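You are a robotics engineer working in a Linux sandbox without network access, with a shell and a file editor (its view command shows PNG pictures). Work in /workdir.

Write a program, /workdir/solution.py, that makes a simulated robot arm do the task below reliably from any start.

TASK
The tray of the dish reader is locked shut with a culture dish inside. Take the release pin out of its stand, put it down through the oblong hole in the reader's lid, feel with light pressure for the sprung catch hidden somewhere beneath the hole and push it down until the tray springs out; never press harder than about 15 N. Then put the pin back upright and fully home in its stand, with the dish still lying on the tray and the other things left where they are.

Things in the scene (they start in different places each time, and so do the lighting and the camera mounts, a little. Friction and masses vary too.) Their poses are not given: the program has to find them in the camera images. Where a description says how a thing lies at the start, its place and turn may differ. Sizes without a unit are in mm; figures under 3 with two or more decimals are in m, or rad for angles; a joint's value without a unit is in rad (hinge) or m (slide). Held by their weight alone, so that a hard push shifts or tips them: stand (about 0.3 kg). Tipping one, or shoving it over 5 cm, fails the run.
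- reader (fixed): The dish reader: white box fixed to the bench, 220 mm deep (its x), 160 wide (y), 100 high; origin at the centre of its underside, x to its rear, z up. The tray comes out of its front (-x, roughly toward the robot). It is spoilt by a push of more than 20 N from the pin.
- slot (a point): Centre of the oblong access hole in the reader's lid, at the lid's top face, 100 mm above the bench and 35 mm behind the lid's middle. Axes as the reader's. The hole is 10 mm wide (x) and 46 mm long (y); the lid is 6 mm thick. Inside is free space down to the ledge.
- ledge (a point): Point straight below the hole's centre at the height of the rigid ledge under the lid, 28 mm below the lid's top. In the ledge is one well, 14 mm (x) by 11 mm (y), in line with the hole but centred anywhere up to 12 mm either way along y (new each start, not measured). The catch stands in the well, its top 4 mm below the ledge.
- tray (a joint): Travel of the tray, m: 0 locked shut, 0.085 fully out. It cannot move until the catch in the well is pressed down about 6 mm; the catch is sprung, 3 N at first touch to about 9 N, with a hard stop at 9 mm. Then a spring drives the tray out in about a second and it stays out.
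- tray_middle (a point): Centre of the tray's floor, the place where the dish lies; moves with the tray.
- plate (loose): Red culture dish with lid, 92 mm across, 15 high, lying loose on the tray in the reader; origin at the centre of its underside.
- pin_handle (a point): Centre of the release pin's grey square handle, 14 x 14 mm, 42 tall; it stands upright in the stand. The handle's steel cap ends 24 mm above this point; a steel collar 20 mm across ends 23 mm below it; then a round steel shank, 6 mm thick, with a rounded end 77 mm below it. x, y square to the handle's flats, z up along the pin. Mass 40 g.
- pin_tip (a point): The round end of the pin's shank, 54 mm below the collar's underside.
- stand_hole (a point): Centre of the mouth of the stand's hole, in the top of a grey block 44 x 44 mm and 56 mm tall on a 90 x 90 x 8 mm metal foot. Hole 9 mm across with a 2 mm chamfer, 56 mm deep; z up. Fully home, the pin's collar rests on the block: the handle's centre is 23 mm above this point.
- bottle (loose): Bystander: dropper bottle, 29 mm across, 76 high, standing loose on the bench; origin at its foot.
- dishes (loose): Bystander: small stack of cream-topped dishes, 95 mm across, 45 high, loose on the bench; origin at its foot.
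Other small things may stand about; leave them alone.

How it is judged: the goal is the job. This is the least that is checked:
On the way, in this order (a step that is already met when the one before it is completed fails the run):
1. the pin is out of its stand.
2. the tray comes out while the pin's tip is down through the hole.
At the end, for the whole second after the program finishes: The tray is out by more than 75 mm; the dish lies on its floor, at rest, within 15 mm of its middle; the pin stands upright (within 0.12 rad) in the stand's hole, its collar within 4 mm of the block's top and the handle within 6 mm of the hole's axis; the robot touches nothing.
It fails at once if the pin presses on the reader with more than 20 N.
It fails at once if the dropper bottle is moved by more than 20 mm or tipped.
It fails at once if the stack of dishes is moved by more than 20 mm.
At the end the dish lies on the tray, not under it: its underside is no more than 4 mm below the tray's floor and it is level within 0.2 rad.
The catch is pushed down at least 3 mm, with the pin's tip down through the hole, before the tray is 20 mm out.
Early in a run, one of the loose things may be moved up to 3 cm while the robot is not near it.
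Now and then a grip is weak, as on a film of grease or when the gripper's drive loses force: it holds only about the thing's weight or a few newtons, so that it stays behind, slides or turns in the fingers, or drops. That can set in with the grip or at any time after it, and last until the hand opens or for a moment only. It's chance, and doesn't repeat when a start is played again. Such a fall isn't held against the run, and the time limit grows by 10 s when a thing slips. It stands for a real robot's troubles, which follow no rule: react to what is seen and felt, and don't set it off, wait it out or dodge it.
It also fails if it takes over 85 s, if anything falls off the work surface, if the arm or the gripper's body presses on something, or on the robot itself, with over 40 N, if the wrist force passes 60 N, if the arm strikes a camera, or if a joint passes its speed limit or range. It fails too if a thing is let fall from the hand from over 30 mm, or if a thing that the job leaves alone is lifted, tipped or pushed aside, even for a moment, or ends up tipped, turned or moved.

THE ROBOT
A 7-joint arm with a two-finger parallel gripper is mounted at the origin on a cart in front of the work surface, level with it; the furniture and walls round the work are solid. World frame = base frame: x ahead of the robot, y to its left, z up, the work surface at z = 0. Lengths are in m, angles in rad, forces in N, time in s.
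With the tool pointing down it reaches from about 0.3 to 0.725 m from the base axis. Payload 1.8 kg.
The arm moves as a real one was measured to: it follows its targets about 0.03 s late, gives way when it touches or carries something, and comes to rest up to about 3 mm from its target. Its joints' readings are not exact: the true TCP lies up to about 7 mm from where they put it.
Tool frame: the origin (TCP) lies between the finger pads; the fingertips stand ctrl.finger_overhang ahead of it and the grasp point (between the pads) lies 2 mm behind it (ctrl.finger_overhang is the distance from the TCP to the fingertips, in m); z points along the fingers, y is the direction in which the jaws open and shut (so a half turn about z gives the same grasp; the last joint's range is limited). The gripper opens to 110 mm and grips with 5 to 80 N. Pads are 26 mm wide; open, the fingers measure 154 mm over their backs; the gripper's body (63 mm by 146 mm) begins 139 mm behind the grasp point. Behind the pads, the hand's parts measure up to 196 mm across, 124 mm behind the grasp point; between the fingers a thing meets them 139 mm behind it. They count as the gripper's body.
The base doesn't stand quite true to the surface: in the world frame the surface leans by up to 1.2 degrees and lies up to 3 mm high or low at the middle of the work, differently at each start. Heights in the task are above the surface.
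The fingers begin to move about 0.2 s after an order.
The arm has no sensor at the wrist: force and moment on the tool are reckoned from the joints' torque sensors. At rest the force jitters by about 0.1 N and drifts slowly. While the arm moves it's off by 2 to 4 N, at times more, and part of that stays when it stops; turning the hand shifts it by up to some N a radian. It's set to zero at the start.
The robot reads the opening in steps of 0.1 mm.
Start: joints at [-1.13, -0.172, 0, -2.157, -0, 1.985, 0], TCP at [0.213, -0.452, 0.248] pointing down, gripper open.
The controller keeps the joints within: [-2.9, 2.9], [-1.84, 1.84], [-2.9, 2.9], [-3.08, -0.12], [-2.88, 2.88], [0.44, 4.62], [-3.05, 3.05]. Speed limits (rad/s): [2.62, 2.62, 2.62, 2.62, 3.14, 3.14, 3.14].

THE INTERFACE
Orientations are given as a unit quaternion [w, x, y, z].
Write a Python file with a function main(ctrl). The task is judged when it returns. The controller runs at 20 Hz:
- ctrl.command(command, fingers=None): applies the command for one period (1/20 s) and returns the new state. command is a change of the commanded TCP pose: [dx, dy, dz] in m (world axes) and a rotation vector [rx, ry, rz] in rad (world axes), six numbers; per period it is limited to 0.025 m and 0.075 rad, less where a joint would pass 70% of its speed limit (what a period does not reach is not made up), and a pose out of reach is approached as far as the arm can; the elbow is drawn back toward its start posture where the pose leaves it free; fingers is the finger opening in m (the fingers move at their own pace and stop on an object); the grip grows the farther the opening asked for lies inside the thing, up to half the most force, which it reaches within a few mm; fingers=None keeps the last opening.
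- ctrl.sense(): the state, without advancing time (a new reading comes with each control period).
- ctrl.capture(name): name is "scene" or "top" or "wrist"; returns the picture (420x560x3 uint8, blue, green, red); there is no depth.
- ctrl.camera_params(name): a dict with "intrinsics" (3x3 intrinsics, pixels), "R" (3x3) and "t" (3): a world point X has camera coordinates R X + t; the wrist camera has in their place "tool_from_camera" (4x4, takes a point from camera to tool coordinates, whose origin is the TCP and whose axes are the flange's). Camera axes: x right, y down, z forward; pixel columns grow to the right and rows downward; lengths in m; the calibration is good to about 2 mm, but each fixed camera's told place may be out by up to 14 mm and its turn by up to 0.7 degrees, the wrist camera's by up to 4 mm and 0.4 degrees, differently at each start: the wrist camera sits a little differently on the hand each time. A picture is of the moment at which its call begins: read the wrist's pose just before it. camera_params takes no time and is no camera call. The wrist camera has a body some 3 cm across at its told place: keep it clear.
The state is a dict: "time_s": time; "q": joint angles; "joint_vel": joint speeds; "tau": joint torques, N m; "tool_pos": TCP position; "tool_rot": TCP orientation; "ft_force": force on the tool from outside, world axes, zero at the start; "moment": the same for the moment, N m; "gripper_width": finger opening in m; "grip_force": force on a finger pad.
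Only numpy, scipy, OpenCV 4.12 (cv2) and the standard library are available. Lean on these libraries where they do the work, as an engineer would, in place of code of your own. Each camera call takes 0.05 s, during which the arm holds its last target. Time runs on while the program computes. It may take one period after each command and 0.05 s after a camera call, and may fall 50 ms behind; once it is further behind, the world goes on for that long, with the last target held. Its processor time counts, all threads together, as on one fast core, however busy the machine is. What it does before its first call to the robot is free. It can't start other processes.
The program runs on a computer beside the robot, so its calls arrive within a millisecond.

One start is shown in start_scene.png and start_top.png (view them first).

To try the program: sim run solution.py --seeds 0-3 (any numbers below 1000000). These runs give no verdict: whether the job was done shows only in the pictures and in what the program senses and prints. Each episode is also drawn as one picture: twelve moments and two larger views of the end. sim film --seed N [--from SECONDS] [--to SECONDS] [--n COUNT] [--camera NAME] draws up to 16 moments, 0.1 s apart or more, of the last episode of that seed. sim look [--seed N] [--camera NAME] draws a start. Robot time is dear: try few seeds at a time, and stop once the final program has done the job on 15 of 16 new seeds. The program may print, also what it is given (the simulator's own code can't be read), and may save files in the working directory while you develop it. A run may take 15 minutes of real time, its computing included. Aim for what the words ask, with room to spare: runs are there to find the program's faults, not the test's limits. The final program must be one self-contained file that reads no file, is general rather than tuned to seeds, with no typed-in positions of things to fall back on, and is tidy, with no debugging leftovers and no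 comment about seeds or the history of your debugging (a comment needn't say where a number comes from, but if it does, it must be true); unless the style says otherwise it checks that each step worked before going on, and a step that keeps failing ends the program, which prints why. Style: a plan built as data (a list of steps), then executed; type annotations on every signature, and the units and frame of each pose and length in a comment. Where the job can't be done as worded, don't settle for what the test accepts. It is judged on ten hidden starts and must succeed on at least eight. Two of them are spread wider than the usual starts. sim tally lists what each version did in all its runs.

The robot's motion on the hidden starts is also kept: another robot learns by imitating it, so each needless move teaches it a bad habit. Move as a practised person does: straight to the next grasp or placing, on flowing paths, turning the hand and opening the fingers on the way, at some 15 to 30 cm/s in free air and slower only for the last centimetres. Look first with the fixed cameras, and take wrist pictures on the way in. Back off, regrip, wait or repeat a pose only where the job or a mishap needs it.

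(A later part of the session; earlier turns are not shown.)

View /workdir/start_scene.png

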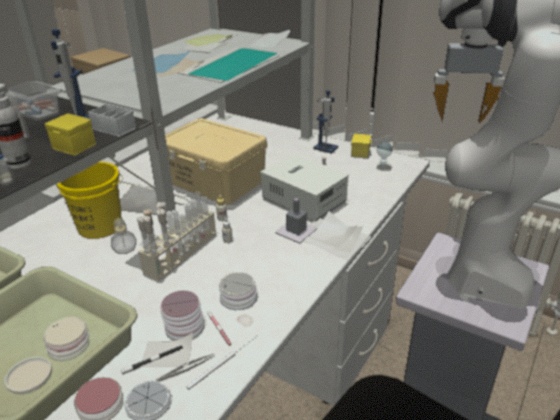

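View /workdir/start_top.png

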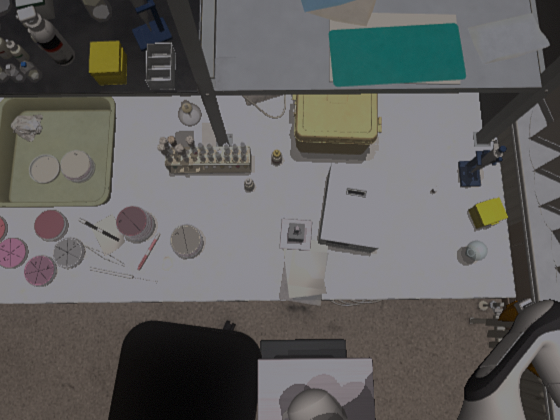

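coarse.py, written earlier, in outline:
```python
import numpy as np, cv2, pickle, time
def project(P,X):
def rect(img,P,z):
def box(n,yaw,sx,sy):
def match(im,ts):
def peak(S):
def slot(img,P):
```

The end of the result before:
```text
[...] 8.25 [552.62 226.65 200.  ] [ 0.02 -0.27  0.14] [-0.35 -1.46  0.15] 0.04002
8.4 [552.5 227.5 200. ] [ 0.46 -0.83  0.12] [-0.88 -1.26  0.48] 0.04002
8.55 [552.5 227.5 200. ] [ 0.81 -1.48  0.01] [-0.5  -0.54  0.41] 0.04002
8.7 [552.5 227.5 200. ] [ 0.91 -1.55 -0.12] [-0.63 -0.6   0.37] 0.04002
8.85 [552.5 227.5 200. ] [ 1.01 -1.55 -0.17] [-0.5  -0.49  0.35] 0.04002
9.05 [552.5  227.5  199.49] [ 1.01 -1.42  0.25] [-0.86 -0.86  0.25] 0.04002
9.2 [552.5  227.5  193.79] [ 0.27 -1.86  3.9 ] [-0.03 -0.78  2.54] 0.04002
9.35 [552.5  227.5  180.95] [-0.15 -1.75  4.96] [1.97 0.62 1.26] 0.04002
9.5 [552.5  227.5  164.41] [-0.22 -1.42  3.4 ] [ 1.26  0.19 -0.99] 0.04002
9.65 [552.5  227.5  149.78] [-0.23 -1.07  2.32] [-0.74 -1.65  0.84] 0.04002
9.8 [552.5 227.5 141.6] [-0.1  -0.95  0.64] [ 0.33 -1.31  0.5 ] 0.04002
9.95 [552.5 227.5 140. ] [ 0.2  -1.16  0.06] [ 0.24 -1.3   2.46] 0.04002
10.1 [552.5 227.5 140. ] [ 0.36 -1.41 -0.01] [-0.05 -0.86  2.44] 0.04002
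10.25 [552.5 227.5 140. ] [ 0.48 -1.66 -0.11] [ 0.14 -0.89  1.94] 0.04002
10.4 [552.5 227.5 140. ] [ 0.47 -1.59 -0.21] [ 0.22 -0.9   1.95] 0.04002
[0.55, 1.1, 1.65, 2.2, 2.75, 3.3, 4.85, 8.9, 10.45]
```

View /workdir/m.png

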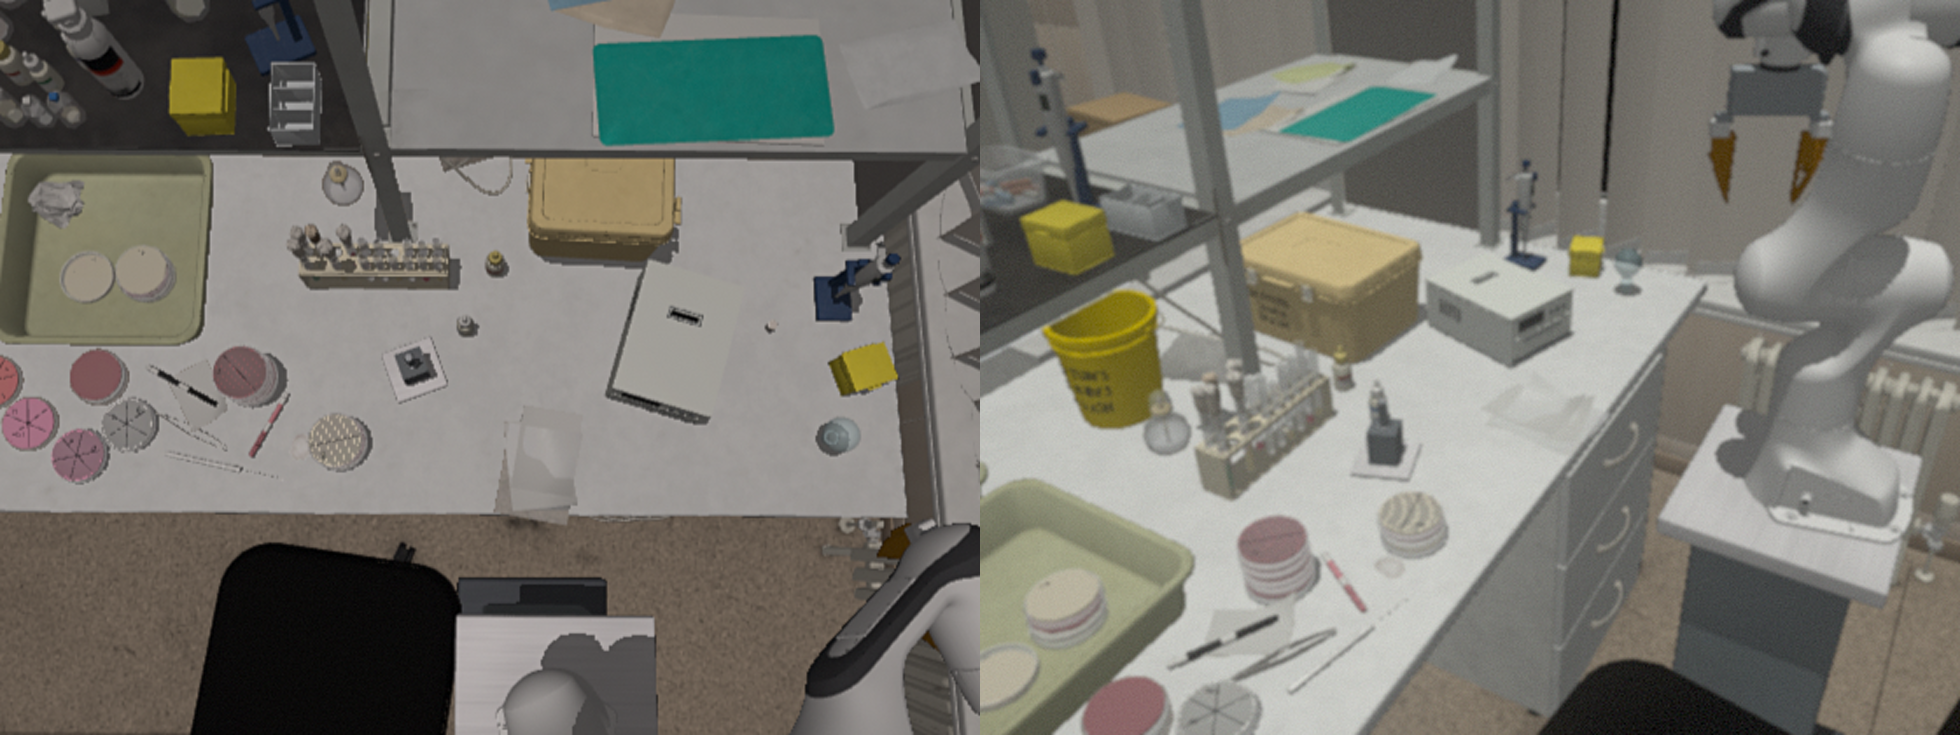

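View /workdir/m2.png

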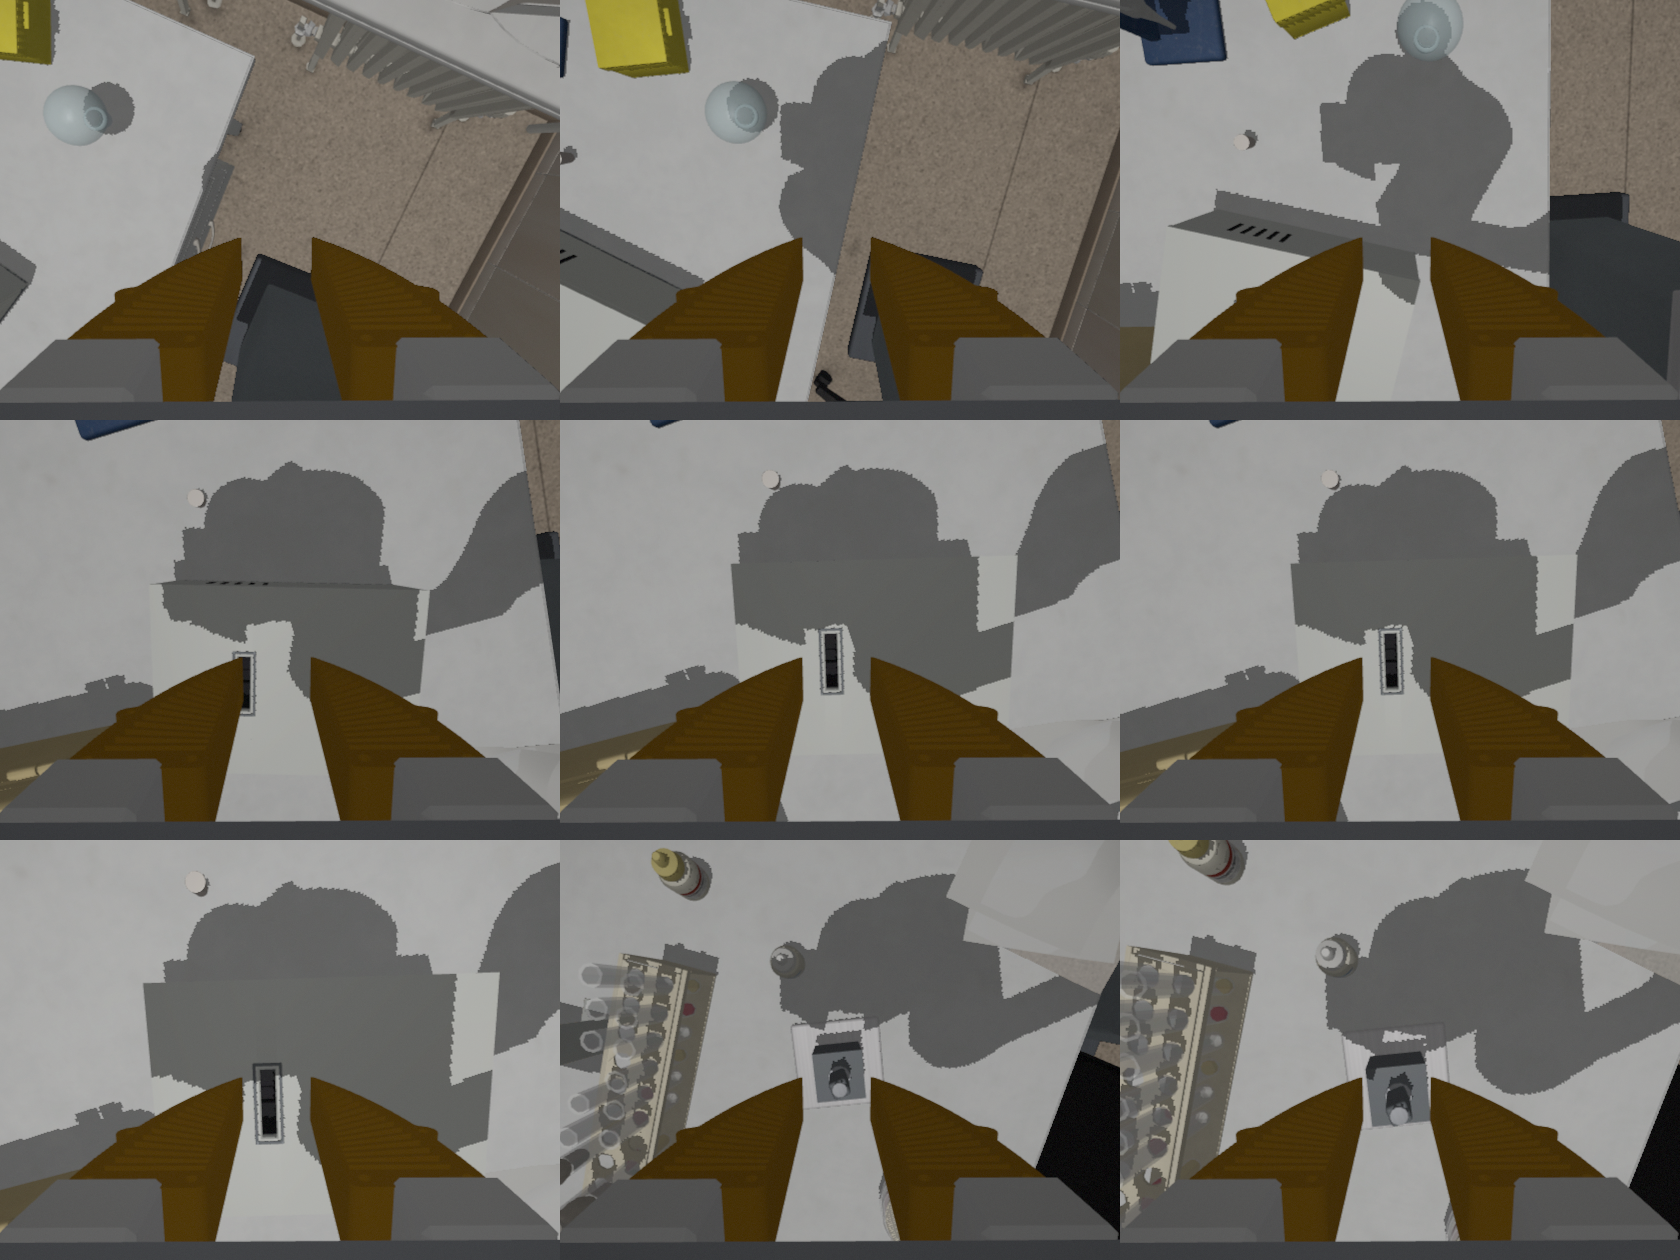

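```bash
cd /workdir; python3 -c "
import pickle,cv2,numpy as np
log,pics,W=pickle.load(open('d/ex1.pkl','rb'))
z=lambda i:cv2.resize(cv2.convertScaleAbs(pics[i][1][170:310,220:340],alpha=1.5),None,fx=4,fy=4,interpolation=cv2.INTER_CUBIC) if 0 else cv2.resize(cv2.convertScaleAbs(pics[i][1][170:310,220:340],alpha=1.5),None,fx=6,fy=6,interpolation=cv2.INTER_CUBIC)
cv2.imwrite('m2.png',np.vstack([np.hstack([z(5),z(6)]),np.hstack([z(7),z(8)])]))
d=pickle.load(open('d/start_5f150d.pkl','rb'))
def tri(a,b):
    Pm=[d[n]['intrinsics']@np.c_[d[n]['R'],d[n]['t']] for n in('top_p','scene_p')]
    X=cv2.triangulatePoints(Pm[0],Pm[1],np.array(a)/1.75,(np.array(b)-[980,0])/1.75);return (X[:3]/X[3]).ravel()
print(tri([380.,155],[1228.,205]),tri([965.,152],[1485.,78]),tri([838.,435],[1630.,250]))
from scipy.spatial.transform import Rotation as Rot
for s,p,q in log[::10]:
  r=s['tool_rot'];print(np.round(np.degrees((Rot.from_quat([*r[1:],r[0]])*Rot.from_quat(q).inv()).as_rotvec()),2),np.round(s['q'],2))
"
```

View /workdir/m2.png

```text
[0.76870403 0.24175386 0.37449289] [ 0.78131409 -0.53234203  0.34745476] [ 0.42446516 -0.44610701  0.08087508]
[ 0. -0. -0.] [-1.13 -0.17 -0.   -2.16  0.    1.98 -0.  ]
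[0.03 0.15 0.57] [-1.1  -0.17  0.04 -2.17  0.01  1.99  0.11]
[-0.09  0.05  1.03] [-0.99 -0.14  0.18 -2.17  0.03  2.03  0.55]
[ 0.03 -0.34  0.94] [-0.81  0.06  0.31 -1.98 -0.02  2.04  1.16]
[ 0.06 -0.28  0.47] [-0.63  0.27  0.31 -1.73 -0.09  2.    1.55]
[-0.27 -0.11  0.03] [-0.55  0.32  0.26 -1.67 -0.09  1.98  1.62]
[-0.26 -0.06 -0.03] [-0.5   0.32  0.21 -1.67 -0.08  1.98  1.61]
[-0.16  0.22 -0.03] [-0.47  0.34  0.17 -1.71 -0.07  2.05  1.61]
[-0.2   0.09 -0.02] [-0.44  0.37  0.14 -1.75 -0.06  2.11  1.6 ]
[-0.2   0.1  -0.03] [-0.42  0.37  0.11 -1.75 -0.05  2.11  1.59]
[-0.32 -0.23 -0.04] [-0.4   0.33  0.09 -1.71 -0.04  2.05  1.59]
[-0.28 -0.09 -0.04] [-0.39  0.31  0.08 -1.67 -0.03  1.98  1.58]
[-0.19  0.17 -0.17] [-0.35  0.28  0.08 -1.71 -0.03  1.99  1.58]
[-0.09  0.15 -0.15] [-0.23  0.16  0.14 -1.88 -0.03  2.04  1.6 ]
[ 0.03  0.05 -0.13] [-0.06  0.1   0.24 -1.96 -0.03  2.06  1.66]
[ 0.15 -0.2   0.02] [ 0.09  0.14  0.28 -1.92 -0.04  2.05  1.72]
[-0.02 -0.23  0.07] [ 0.15  0.16  0.25 -1.89 -0.05  2.05  1.73]
[-0.19 -0.27 -0.04] [ 0.2   0.16  0.21 -1.89 -0.04  2.05  1.73]
[-0.18  0.11 -0.02] [ 0.23  0.19  0.17 -1.93 -0.04  2.11  1.73]
[-0.14 -0.01 -0.01] [ 0.26  0.22  0.14 -1.97 -0.04  2.18  1.73]
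```

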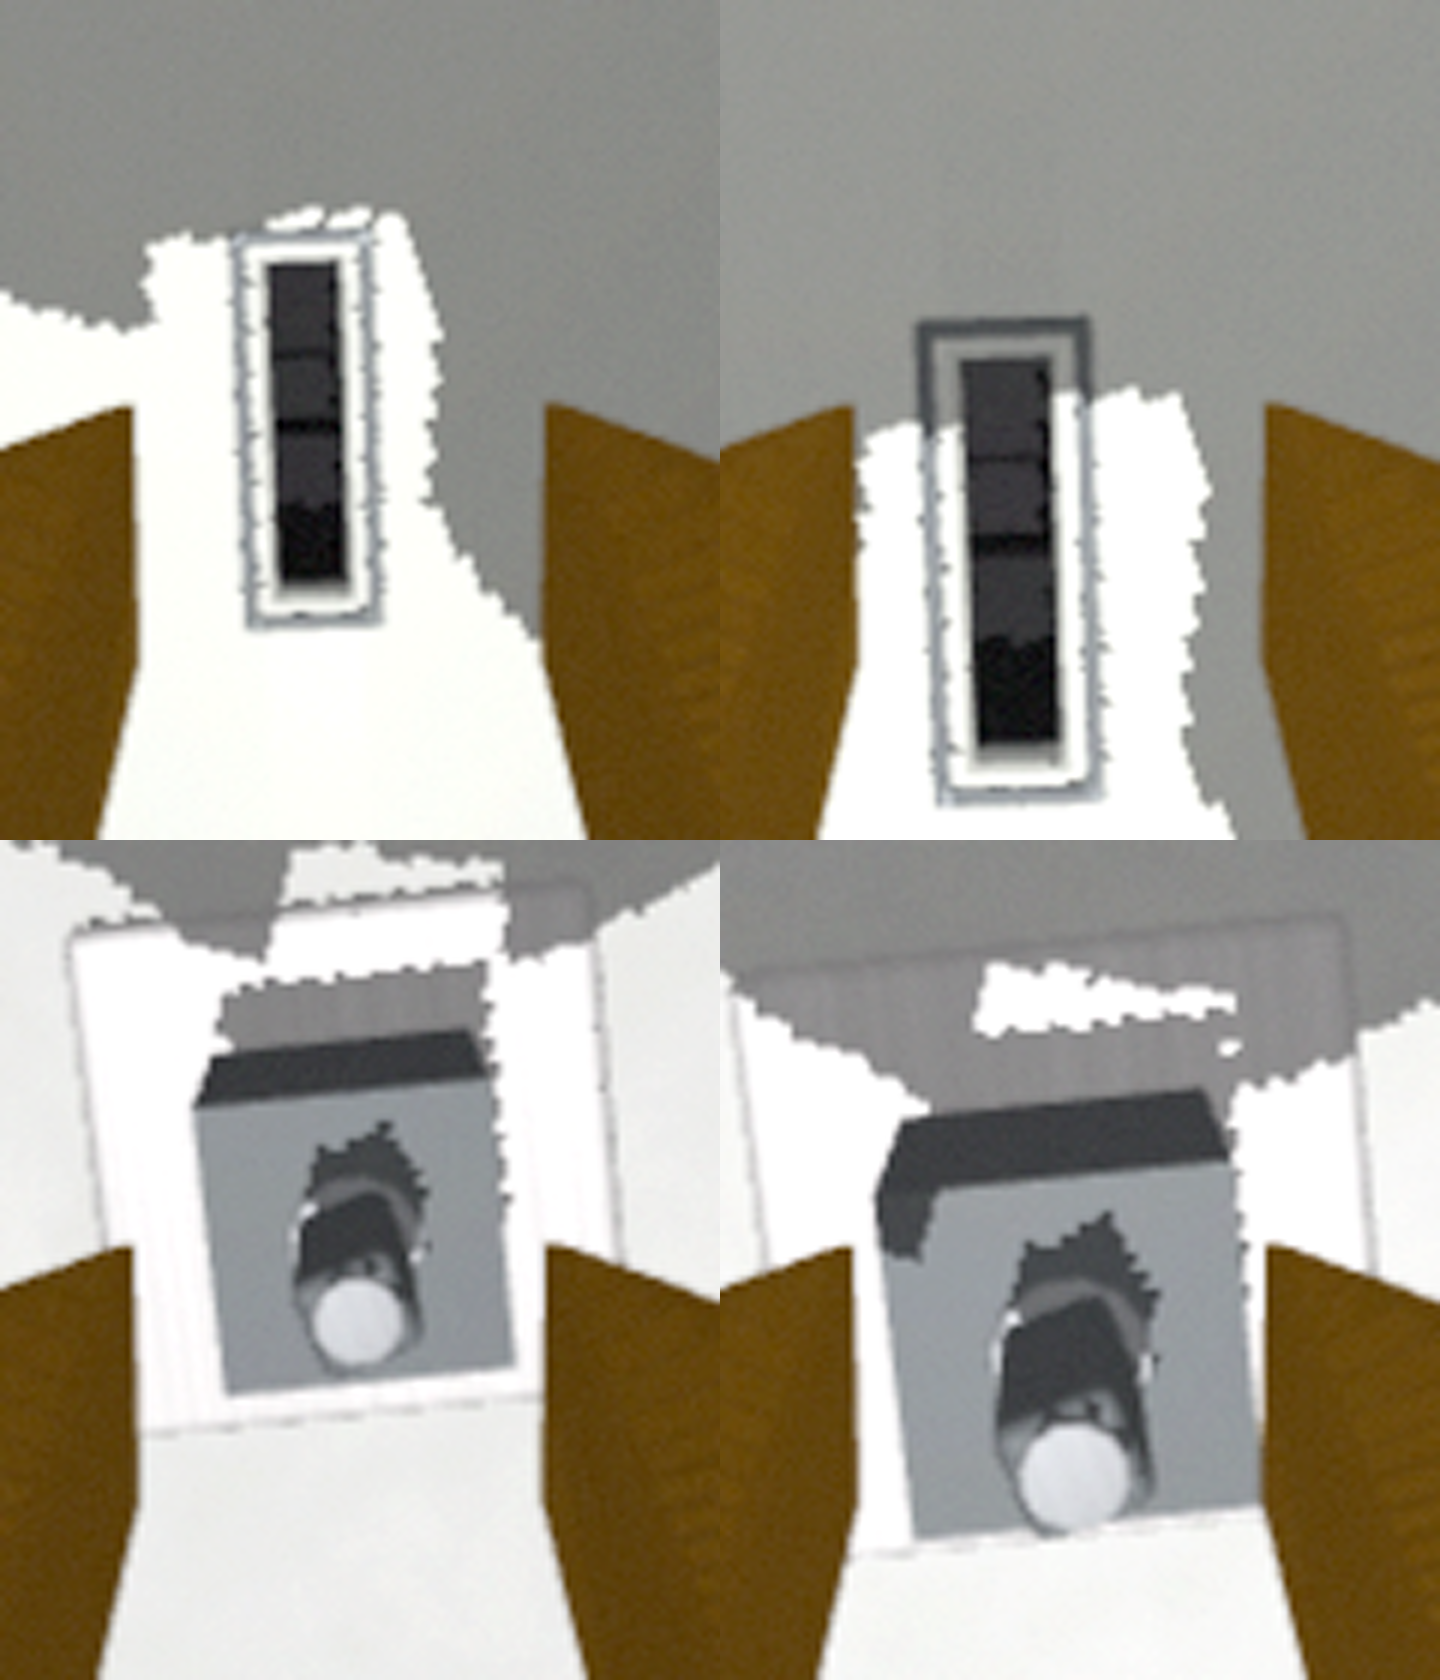

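```bash
cd /workdir; for s in $(seq 0 79); do p=$(sim look --seed $s --camera wrist | cut -d' ' -f2); mv $p lk/wrist_$s.png; done; for s in $(seq 48 119); do for c in top scene; do p=$(sim look --seed $s --camera $c | cut -d' ' -f2); mv $p lk/${c}_$s.png; done; done; python3 -c "
import cv2,numpy as np
ims=[cv2.resize(cv2.imread(f'lk/wrist_{i}.png')[220:300,140:420],None,fx=3,fy=3,interpolation=cv2.INTER_CUBIC) for i in range(0,12)]
cv2.imwrite('m.png',np.vstack([np.hstack(ims[i:i+2]) for i in range(0,12,2)]))
for i in range(12):
  im=cv2.imread(f'lk/wrist_{i}.png');print(im[262,160],im[262,400],im[250,280],im[245,200])
"
```

View /workdir/m.png

```text
[10 48 68] [12 53 74] [100 112 123] [100 108 113]
[ 7 45 69] [31 66 94] [108 126 143] [104 121 139]
[ 1 35 54] [ 7 49 75] [115 131 144] [139 147 153]
[12 54 74] [ 3 52 75] [122 138 151] [125 140 153]
[20 44 61] [21 46 64] [119 127 136] [118 127 136]
[ 9 40 58] [13 42 59] [135 143 150] [147 148 148]
[10 41 57] [ 5 43 61] [102 112 123] [102 113 122]
[ 9 36 53] [ 9 43 64] [108 120 131] [ 95 102 111]
[ 5 43 66] [14 57 84] [135 140 147] [131 138 144]
[41 59 72] [25 47 65] [112 121 131] [107 117 126]
[ 8 47 69] [  5  71 102] [103 121 137] [102 115 124]
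[ 8 45 69] [10 63 91] [124 138 153] [148 155 163]
```

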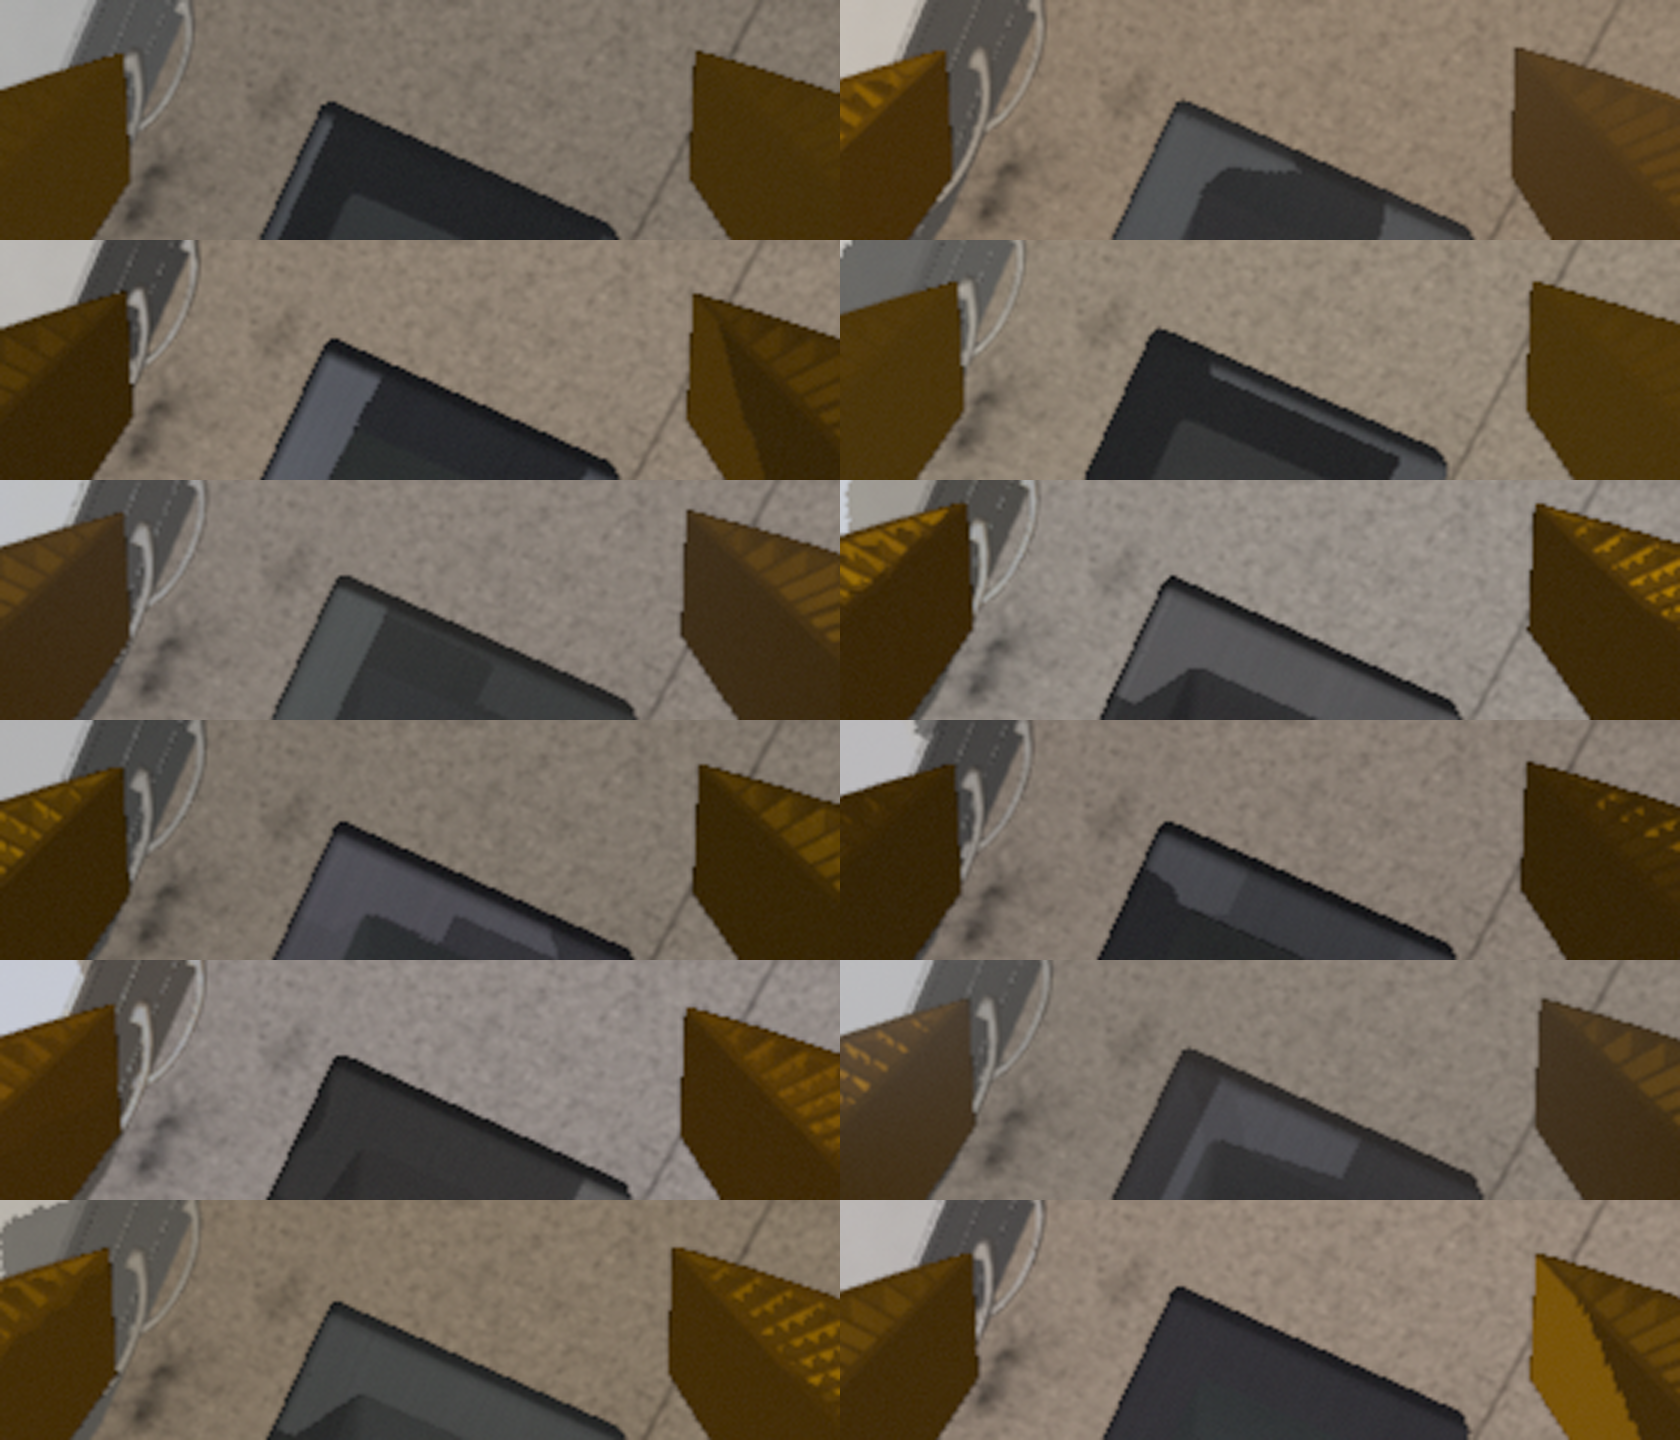

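```bash
cd /workdir; cat > align.py <<'E'
# dev only: approximate camera parameters for `sim look` pictures by aligning them with seed 0's
import cv2,numpy as np,pickle
d=pickle.load(open('d/start_5f150d.pkl','rb')); sift=cv2.SIFT_create(contrastThreshold=.02); out={}
for c in('top','scene'):
    P=d[c+'_p'];K=P['intrinsics']; k0,d0=sift.detectAndCompute(d[c],None)
    for s in range(120):
        im=cv2.imread(f'lk/{c}_{s}.png'); k,dd=sift.detectAndCompute(im,None)
        m=[a for a,b in cv2.BFMatcher().knnMatch(d0,dd,k=2) if a.distance<.75*b.distance]
        a=np.array([k0[x.queryIdx].pt for x in m]);b=np.array([k[x.trainIdx].pt for x in m])
        C=-P['R'].T@P['t']; r=np.c_[a,np.ones(len(a))]@np.linalg.inv(K).T@P['R']; X=C+r*((.04-C[2])/r[:,2:])
        ok=(X[:,0]>.33)&(X[:,0]<.88)&(abs(X[:,1]-.15)<.75)&(r[:,2]<0)
        _,rv,tv,inl=cv2.solvePnPRansac(X[ok],b[ok],K,None,cv2.Rodrigues(P['R'])[0],P['t'].reshape(3,1).copy(),True,200,2.5)
        out[c,s]={'intrinsics':K,'R':cv2.Rodrigues(rv)[0],'t':tv.ravel()}
pickle.dump(out,open('d/lkP.pkl','wb'))
E
python3 align.py; cat > c2.py <<'E'
from coarse import *
PP=pickle.load(open('d/lkP.pkl','rb'))
def corners(c,yaw,w,z0,z1):
    a=yaw+np.pi/4+np.arange(4)*np.pi/2; r=w/np.sqrt(2)
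    return np.array([[c[0]+r*np.cos(t),c[1]+r*np.sin(t),z] for z in(z0,z1) for t in a])
def sil(g,P,c,yaw):
    u0=np.round(project(P,np.array([*c,.05]))).astype(int); n=26;m=9
    t=np.zeros((2*n+1,2*n+1),np.uint8)
    for b in((.044,.008,.064),(.014,.064,.108)):
        cv2.fillConvexPoly(t,cv2.convexHull(((project(P,corners(c,yaw,*b))-u0+n)*16).astype(np.int32)),255,cv2.LINE_AA,4)
    w=cv2.getRectSubPix(g,(2*(n+m)+1,)*2,tuple(map(float,u0)))
    return -cv2.matchTemplate(w,t.astype(np.float32),cv2.TM_CCOEFF_NORMED).min()
res=[]
for s in range(120):
    im=cv2.imread(f'lk/top_{s}.png');P=PP['top',s]; g=np.log(cv2.imread(f'lk/scene_{s}.png',0).astype(np.float32)+10)
    ya=np.radians(np.arange(-45,45,10))
    S=match(rect(im,P,.05),[-box(17,a,.047,.047)+.6*box(17,0,.014,.014) for a in ya]);m=S.max(0);c=[]
    for _ in range(12):
        j,i=np.unravel_index(m.argmax(),m.shape);p=(X0+i*RES,Y0+j*RES);y=ya[S[:,j,i].argmax()]
        c.append((m[j,i]+sil(g,PP['scene',s],p,y),m[j,i],*p,y,_));cv2.circle(m,(i,j),14,-1,-1)
    c.sort(reverse=True);sl=slot(im,P);print(s,np.round(c[0],3),np.round(c[1][:4],2),np.round(sl,3));res.append([*c[0],c[1][0],*sl])
res=np.array(res);print(res.min(0).round(3),res.max(0).round(3),np.sort(res[:,0]-res[:,6])[:10])
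E
python3 c2.py
```

```text
0 [1.701 0.804 0.552 0.227 0.262 0.   ] [1.05 0.61 0.71 0.18] [ 0.625 -0.205 -0.314  0.921  0.759]
1 [ 1.696  0.781  0.465  0.285 -0.087  0.   ] [ 1.09  0.61  0.76 -0.14] [ 0.633 -0.093  0.209  0.928  0.715]
2 [ 1.509  0.706  0.582  0.2   -0.087  0.   ] [ 1.05  0.6   0.75 -0.14] [ 0.605 -0.2   -0.314  0.915  0.756]
3 [ 1.64   0.759  0.495  0.11  -0.087  0.   ] [ 1.07  0.62  0.76 -0.15] [ 0.595 -0.2    0.     0.944  0.731]
4 [ 1.687  0.784  0.448  0.132 -0.087  0.   ] [1.04 0.5  0.52 0.32] [ 0.645 -0.17  -0.314  0.916  0.745]
5 [ 1.282  0.736  0.608  0.058 -0.087  0.   ] [ 1.    0.64  0.76 -0.14] [ 0.643 -0.122 -0.105  0.917  0.767]
6 [ 1.665  0.762  0.43   0.11  -0.436  0.   ] [ 1.03  0.61  0.76 -0.15] [ 0.622 -0.195 -0.105  0.973  0.756]
7 [ 1.576  0.8    0.508  0.135 -0.262  0.   ] [ 1.04  0.59  0.43 -0.02] [ 0.63  -0.118 -0.209  0.923  0.778]
8 [ 1.409  0.716  0.503  0.11  -0.436  0.   ] [ 1.06  0.61  0.75 -0.14] [ 0.612 -0.093  0.209  0.927  0.742]
9 [ 1.436  0.741  0.565  0.058 -0.611  0.   ] [ 1.    0.62  0.76 -0.14] [ 0.643 -0.185  0.105  0.9    0.686]
10 [1.787 0.859 0.485 0.225 0.087 0.   ] [0.97 0.53 0.76 0.4 ] [ 0.655 -0.222 -0.209  0.932  0.742]
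11 [1.367 0.702 0.58  0.055 0.262 0.   ] [1.18 0.6  0.4  0.29] [ 0.62  -0.17  -0.314  0.922  0.789]
12 [ 1.608  0.787  0.55   0.165 -0.436  1.   ] [ 1.11  0.62  0.76 -0.14] [ 0.605 -0.107 -0.209  0.939  0.782]
13 [ 1.436  0.844  0.628  0.035 -0.436  0.   ] [ 0.99  0.56  0.42 -0.02] [ 0.64  -0.128 -0.105  0.963  0.703]
14 [1.684 0.805 0.548 0.293 0.087 0.   ] [ 1.04  0.64  0.76 -0.14] [ 0.64  -0.18   0.209  0.93   0.714]
15 [1.645 0.752 0.462 0.255 0.087 0.   ] [ 0.97  0.61  0.75 -0.14] [ 0.633 -0.13  -0.314  0.951  0.741]
16 [ 1.64   0.755  0.548  0.14  -0.262  0.   ] [1.06 0.56 0.76 0.4 ] [ 0.64  -0.18  -0.105  0.925  0.737]
17 [ 1.716  0.806  0.515  0.09  -0.436  0.   ] [ 1.14  0.54  0.49 -0.25] [ 0.643 -0.215 -0.105  0.966  0.667]
18 [1.663 0.826 0.475 0.14  0.436 0.   ] [ 1.01  0.61  0.76 -0.15] [ 0.615 -0.14  -0.209  0.925  0.77 ]
19 [ 1.733  0.869  0.552  0.212 -0.087  0.   ] [ 1.04  0.56  0.43 -0.02] [ 0.618 -0.11  -0.314  0.938  0.77 ]
20 [ 1.144  0.695  0.585  0.102 -0.262  1.   ] [ 0.99  0.74  0.49 -0.34] [ 0.622 -0.135  0.     0.961  0.841]
21 [1.36  0.762 0.475 0.055 0.436 1.   ] [ 1.02  0.68  0.76 -0.15] [ 0.64  -0.162 -0.209  0.959  0.73 ]
22 [ 1.617  0.762  0.555  0.175 -0.087  0.   ] [ 1.03  0.58  0.76 -0.15] [ 0.615 -0.212  0.105  0.933  0.721]
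23 [ 1.58   0.765  0.508  0.205 -0.436  0.   ] [1.23 0.58 0.48 0.13] [ 0.628 -0.15  -0.209  0.909  0.688]
24 [1.575 0.678 0.493 0.163 0.436 1.   ] [ 1.05  0.62  0.76 -0.15] [ 0.61  -0.178  0.     0.889  0.747]
25 [ 1.563  0.711  0.408  0.158 -0.087  0.   ] [ 1.04  0.59  0.37 -0.17] [ 0.6   -0.238 -0.105  0.962  0.655]
26 [1.658 0.801 0.538 0.197 0.436 0.   ] [ 1.07  0.62  0.76 -0.15] [ 0.615 -0.202  0.105  0.963  0.741]
27 [1.305 0.756 0.612 0.028 0.262 0.   ] [1.08 0.51 0.47 0.31] [ 0.64  -0.2   -0.105  0.932  0.726]
28 [1.643 0.761 0.498 0.235 0.262 1.   ] [ 1.13  0.63  0.43 -0.02] [ 0.645 -0.12  -0.314  0.915  0.689]
29 [1.709 0.819 0.475 0.24  0.436 0.   ] [ 1.08  0.64  0.75 -0.14] [ 0.592 -0.167 -0.209  0.926  0.766]
30 [1.523 0.699 0.415 0.105 0.262 1.   ] [ 1.06  0.61  0.76 -0.14] [ 0.6   -0.175  0.     0.924  0.794]
31 [1.645 0.74  0.503 0.207 0.436 0.   ] [ 1.04  0.5   0.49 -0.21] [ 0.653 -0.23   0.     0.939  0.72 ]
32 [1.303 0.759 0.5   0.02  0.087 0.   ] [ 1.03  0.62  0.76 -0.14] [ 0.61  -0.165 -0.105  0.925  0.767]
33 [ 1.7    0.803  0.42   0.188 -0.436  0.   ] [ 1.02  0.62  0.76 -0.14] [ 0.612 -0.162 -0.209  0.897  0.766]
34 [1.457 0.809 0.54  0.082 0.262 1.   ] [ 1.01  0.58  0.75 -0.14] [ 0.595 -0.107  0.105  0.972  0.755]
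35 [1.61  0.777 0.562 0.1   0.436 0.   ] [ 1.06  0.57  0.76 -0.14] [ 0.61  -0.162  0.209  0.957  0.69 ]
36 [1.678 0.796 0.395 0.163 0.087 0.   ] [ 1.04  0.6   0.76 -0.15] [ 0.602 -0.18  -0.105  0.958  0.72 ]
37 [ 1.602  0.78   0.525  0.097 -0.262  0.   ] [ 1.01  0.6   0.76 -0.14] [ 0.635 -0.138  0.105  0.934  0.794]
38 [1.647 0.799 0.44  0.06  0.262 0.   ] [ 1.03  0.59  0.75 -0.14] [ 0.618 -0.195  0.105  0.953  0.79 ]
39 [ 1.762  0.841  0.42   0.15  -0.262  0.   ] [ 1.    0.62  0.76 -0.15] [ 0.625 -0.165 -0.105  0.93   0.763]
40 [1.434 0.764 0.525 0.053 0.087 0.   ] [ 1.    0.62  0.76 -0.14] [ 0.63  -0.148 -0.314  0.958  0.73 ]
41 [ 1.686  0.798  0.413  0.268 -0.087  0.   ] [ 0.93  0.54  0.43 -0.02] [ 0.648 -0.12   0.209  0.964  0.71 ]
42 [1.65  0.774 0.395 0.185 0.087 0.   ] [ 1.17  0.59  0.49 -0.23] [ 0.643 -0.167  0.105  0.976  0.673]
43 [ 1.68   0.76   0.488  0.097 -0.262  0.   ] [ 1.07  0.62  0.76 -0.15] [ 0.63  -0.222  0.209  0.928  0.67 ]
44 [1.491 0.684 0.55  0.15  0.436 1.   ] [ 1.04  0.6   0.76 -0.15] [ 0.595 -0.192  0.314  0.917  0.658]
45 [1.45  0.72  0.423 0.22  0.262 0.   ] [ 1.05  0.6   0.76 -0.14] [ 0.635 -0.155  0.209  0.906  0.807]
46 [1.666 0.76  0.395 0.25  0.262 0.   ] [ 0.98  0.58  0.76 -0.14] [ 0.643 -0.225  0.     0.932  0.767]
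47 [1.671 0.767 0.505 0.225 0.087 0.   ] [ 1.    0.64  0.76 -0.15] [ 0.635 -0.14  -0.209  0.926  0.759]
48 [ 1.607  0.742  0.418  0.217 -0.087  0.   ] [ 1.15  0.61  0.46 -0.2 ] [ 0.615 -0.148  0.105  0.927  0.659]
49 [ 1.669  0.797  0.452  0.288 -0.087  0.   ] [ 1.02  0.62  0.76 -0.14] [ 0.615 -0.15   0.     0.968  0.724]
50 [ 1.621  0.698  0.452  0.245 -0.087  0.   ] [ 1.04  0.53  0.76 -0.04] [ 0.64  -0.107  0.314  0.908  0.802]
51 [ 1.613  0.713  0.478  0.163 -0.436  0.   ] [0.97 0.62 0.77 0.01] [ 0.648 -0.198 -0.209  0.939  0.746]
52 [ 1.681  0.824  0.545  0.143 -0.436  0.   ] [ 1.13  0.67  0.38 -0.4 ] [ 0.622 -0.165 -0.314  0.91   0.744]
53 [1.483 0.821 0.615 0.097 0.087 0.   ] [ 1.01  0.58  0.76 -0.15] [ 0.605 -0.125  0.314  0.91   0.705]
54 [ 1.533  0.768  0.462  0.04  -0.436  0.   ] [ 1.03  0.59  0.76 -0.15] [ 0.608 -0.162  0.     0.971  0.741]
55 [ 1.645  0.733  0.43   0.2   -0.436  0.   ] [ 1.15  0.64  0.43 -0.02] [ 0.645 -0.122 -0.105  0.933  0.655]
56 [1.567 0.728 0.538 0.178 0.436 1.   ] [ 1.03  0.6   0.76 -0.14] [ 0.638 -0.23   0.105  0.94   0.723]
57 [1.617 0.781 0.55  0.175 0.436 0.   ] [ 1.02  0.6   0.76 -0.15] [ 0.63  -0.172 -0.105  0.937  0.772]
58 [1.57  0.816 0.493 0.128 0.436 1.   ] [ 1.04  0.6   0.76 -0.14] [ 0.608 -0.118 -0.209  0.969  0.779]
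59 [ 1.226  0.797  0.633  0.03  -0.436  0.   ] [1.05 0.52 0.4  0.32] [ 0.628 -0.12  -0.105  0.925  0.771]
60 [1.648 0.748 0.458 0.192 0.087 0.   ] [1.02 0.63 0.77 0.01] [ 0.615 -0.22   0.314  0.952  0.738]
61 [1.394 0.739 0.6   0.105 0.087 0.   ] [1.13 0.5  0.5  0.37] [ 0.612 -0.125  0.105  0.919  0.773]
62 [ 1.636  0.75   0.508  0.255 -0.262  0.   ] [ 0.97  0.61  0.76 -0.16] [ 0.633 -0.148 -0.105  0.934  0.773]
63 [ 1.653  0.76   0.513  0.227 -0.262  1.   ] [ 1.05  0.58  0.76 -0.14] [ 0.625 -0.095  0.     0.962  0.722]
64 [1.554 0.688 0.452 0.138 0.087 0.   ] [1.17 0.51 0.52 0.3 ] [ 0.648 -0.165 -0.105  0.929  0.78 ]
65 [1.279 0.674 0.548 0.055 0.436 2.   ] [1.16 0.58 0.54 0.09] [ 0.602 -0.175 -0.209  0.917  0.808]
66 [ 1.635  0.753  0.452  0.17  -0.436  0.   ] [0.96 0.63 0.77 0.01] [ 0.65  -0.143  0.     0.969  0.754]
67 [ 1.529  0.677  0.42   0.128 -0.087  1.   ] [ 1.11  0.51  0.42 -0.11] [ 0.625 -0.222 -0.105  0.914  0.78 ]
68 [1.618 0.752 0.468 0.2   0.436 0.   ] [ 1.08  0.53  0.42 -0.07] [ 0.622 -0.115  0.105  0.95   0.592]
69 [1.689 0.806 0.51  0.268 0.436 0.   ] [ 1.03  0.64  0.76 -0.15] [ 0.633 -0.16   0.105  0.967  0.752]
70 [ 1.703  0.788  0.48   0.145 -0.262  0.   ] [ 1.04  0.57  0.76 -0.15] [ 0.618 -0.122  0.209  0.956  0.717]
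71 [ 1.714  0.83   0.54   0.188 -0.262  0.   ] [ 0.99  0.82  0.43 -0.43] [ 0.602 -0.158  0.     0.967  0.746]
72 [1.685 0.781 0.488 0.128 0.262 1.   ] [1.09 0.58 0.76 0.41] [ 0.622 -0.238 -0.209  0.939  0.728]
73 [1.635 0.745 0.465 0.202 0.087 0.   ] [ 0.98  0.58  0.76 -0.15] [ 0.62  -0.185  0.314  0.925  0.674]
74 [1.413 0.657 0.53  0.112 0.087 1.   ] [ 1.04  0.77  0.45 -0.4 ] [ 0.64  -0.158  0.105  0.918  0.793]
75 [ 1.653  0.75   0.498  0.13  -0.436  0.   ] [0.99 0.56 0.7  0.2 ] [ 0.608 -0.208  0.105  0.931  0.664]
76 [ 1.599  0.791  0.575  0.125 -0.087  0.   ] [ 1.05  0.61  0.76 -0.14] [ 0.645 -0.095  0.105  0.822  0.629]
77 [ 1.481  0.651  0.398  0.252 -0.436  2.   ] [ 1.    0.75  0.46 -0.42] [ 0.645 -0.172 -0.105  0.934  0.822]
78 [1.603 0.752 0.455 0.285 0.262 1.   ] [ 1.09  0.63  0.75 -0.14] [ 0.615 -0.098  0.209  0.937  0.708]
79 [ 1.784  0.855  0.51   0.248 -0.436  0.   ] [ 0.96  0.56  0.76 -0.16] [ 0.64  -0.245 -0.314  0.964  0.699]
80 [1.663 0.752 0.468 0.102 0.087 0.   ] [ 1.09  0.61  0.76 -0.15] [ 0.643 -0.235  0.     0.915  0.77 ]
81 [ 1.73   0.816  0.538  0.128 -0.087  0.   ] [1.02 0.59 0.72 0.18] [ 0.612 -0.2    0.     0.957  0.764]
82 [1.586 0.716 0.423 0.18  0.262 0.   ] [ 0.97  0.57  0.76 -0.08] [ 0.655 -0.105  0.314  0.908  0.707]
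83 [1.651 0.753 0.495 0.087 0.262 0.   ] [ 1.08  0.61  0.76 -0.14] [ 0.61  -0.235 -0.105  0.966  0.739]
84 [ 1.671  0.762  0.448  0.24  -0.087  0.   ] [ 1.07  0.61  0.76 -0.15] [ 0.643 -0.102  0.209  0.911  0.756]
85 [ 1.717  0.823  0.55   0.22  -0.436  0.   ] [ 0.95  0.54  0.75 -0.14] [ 0.6   -0.17   0.     0.967  0.756]
86 [ 1.582  0.72   0.448  0.158 -0.087  1.   ] [ 1.05  0.62  0.76 -0.14] [ 0.635 -0.215 -0.105  0.973  0.745]
87 [ 1.616  0.798  0.493  0.14  -0.436  0.   ] [ 1.03  0.6   0.76 -0.14] [ 0.625 -0.125  0.     0.951  0.685]
88 [1.356 0.764 0.455 0.05  0.087 0.   ] [ 0.93  0.51  0.76 -0.16] [ 0.61  -0.135  0.105  0.919  0.694]
89 [1.698 0.807 0.45  0.183 0.436 0.   ] [ 0.96  0.6   0.76 -0.14] [ 0.628 -0.138 -0.314  0.922  0.735]
90 [ 1.195  0.693  0.56   0.01  -0.087  0.   ] [1.1  0.61 0.42 0.4 ] [ 0.638 -0.148  0.     0.966  0.644]
91 [1.551 0.835 0.5   0.097 0.436 0.   ] [ 1.05  0.61  0.76 -0.15] [ 0.61  -0.112 -0.105  0.929  0.785]
92 [ 1.631  0.767  0.53   0.205 -0.087  0.   ] [ 1.01  0.58  0.75 -0.14] [ 0.625 -0.225 -0.105  0.958  0.736]
93 [ 1.702  0.808  0.465  0.175 -0.436  0.   ] [ 0.98  0.59  0.76 -0.16] [ 0.658 -0.17   0.     0.951  0.755]
94 [1.274 0.712 0.53  0.062 0.436 0.   ] [1.03 0.61 0.77 0.01] [ 0.605 -0.138 -0.314  0.743  0.694]
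95 [ 1.398  0.678  0.475  0.075 -0.262  1.   ] [1.04 0.68 0.77 0.01] [ 0.622 -0.107 -0.105  0.925  0.779]
96 [ 1.614  0.752  0.56   0.207 -0.611  0.   ] [ 1.28  0.67  0.48 -0.19] [ 0.633 -0.13   0.     0.974  0.692]
97 [1.457 0.652 0.458 0.128 0.436 1.   ] [ 0.97  0.55  0.75 -0.15] [ 0.628 -0.165  0.314  0.963  0.635]
98 [ 1.671  0.773  0.432  0.21  -0.262  0.   ] [ 0.96  0.63  0.76 -0.15] [ 0.65  -0.12  -0.105  0.963  0.773]
99 [ 1.639  0.788  0.418  0.097 -0.262  0.   ] [1.13 0.51 0.48 0.33] [ 0.622 -0.145  0.314  0.91   0.681]
100 [1.602 0.751 0.418 0.112 0.087 0.   ] [ 1.07  0.56  0.47 -0.18] [ 0.64  -0.162 -0.314  0.971  0.711]
101 [1.636 0.749 0.532 0.128 0.087 1.   ] [ 0.98  0.61  0.76 -0.14] [ 0.645 -0.182  0.     0.939  0.787]
102 [1.612 0.772 0.448 0.1   0.262 0.   ] [ 1.16  0.54  0.45 -0.09] [ 0.598 -0.158 -0.105  0.951  0.724]
103 [ 1.711  0.832  0.43   0.09  -0.087  0.   ] [ 1.07  0.62  0.75 -0.15] [ 0.605 -0.198  0.209  0.921  0.72 ]
104 [1.659 0.808 0.555 0.18  0.262 1.   ] [ 1.05  0.52  0.49 -0.16] [ 0.64  -0.148 -0.209  0.931  0.685]
105 [ 1.635  0.732  0.43   0.188 -0.262  0.   ] [ 1.07  0.57  0.43 -0.02] [ 0.635 -0.095  0.     0.932  0.784]
106 [1.559 0.697 0.53  0.255 0.611 0.   ] [1.03 0.64 0.76 0.02] [ 0.638 -0.22   0.     0.767  0.703]
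107 [ 1.615  0.717  0.45   0.138 -0.436  0.   ] [ 1.17  0.63  0.47 -0.24] [ 0.622 -0.167  0.105  0.929  0.703]
108 [ 1.596  0.746  0.498  0.107 -0.087  0.   ] [ 1.05  0.6   0.76 -0.14] [ 0.643 -0.145 -0.105  0.901  0.757]
109 [1.608 0.796 0.595 0.16  0.087 0.   ] [ 1.02  0.62  0.76 -0.15] [ 0.625 -0.12  -0.105  0.94   0.784]
110 [ 1.359  0.746  0.582  0.112 -0.436  0.   ] [ 1.13  0.55  0.49 -0.22] [ 0.65  -0.162  0.     0.909  0.707]
111 [ 1.396  0.688  0.423  0.095 -0.436  1.   ] [ 0.96  0.5   0.41 -0.13] [ 0.638 -0.32   0.105  0.895  0.739]
112 [1.626 0.748 0.508 0.138 0.436 0.   ] [ 1.04  0.59  0.76 -0.14] [ 0.595 -0.128 -0.314  0.925  0.752]
113 [ 1.664  0.781  0.5    0.262 -0.262  0.   ] [ 1.08  0.61  0.76 -0.15] [ 0.595 -0.212  0.     0.96   0.688]
114 [1.562 0.708 0.51  0.225 0.087 0.   ] [ 1.06  0.61  0.76 -0.15] [ 0.64  -0.212  0.105  0.884  0.748]
115 [ 1.485  0.776  0.478  0.032 -0.087  0.   ] [1.13 0.51 0.44 0.34] [ 0.635 -0.143  0.209  0.93   0.765]
116 [1.522 0.802 0.462 0.087 0.436 0.   ] [ 1.06  0.6   0.76 -0.14] [ 0.592 -0.105  0.314  0.972  0.652]
117 [ 0.981  0.695  0.45  -0.408 -0.611  0.   ] [0.94 0.63 0.74 0.1 ] [ 0.628 -0.235 -0.105  0.948  0.793]
118 [1.349 0.795 0.548 0.058 0.262 0.   ] [ 0.99  0.53  0.43 -0.03] [ 0.658 -0.115 -0.209  0.938  0.775]
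119 [ 1.623  0.758  0.455  0.138 -0.436  0.   ] [ 0.95  0.57  0.43 -0.03] [ 0.65  -0.14  -0.209  0.933  0.715]
[ 0.981  0.651  0.395 -0.408 -0.611  0.     0.931  0.592 -0.32  -0.314
  0.743  0.592] [ 1.787  0.869  0.633  0.293  0.611  2.     1.278  0.658 -0.093  0.314
  0.976  0.841] [0.04007471 0.09664536 0.11587763 0.15327734 0.17970741 0.18817639
 0.21957386 0.22546864 0.23919106 0.26528752]
```

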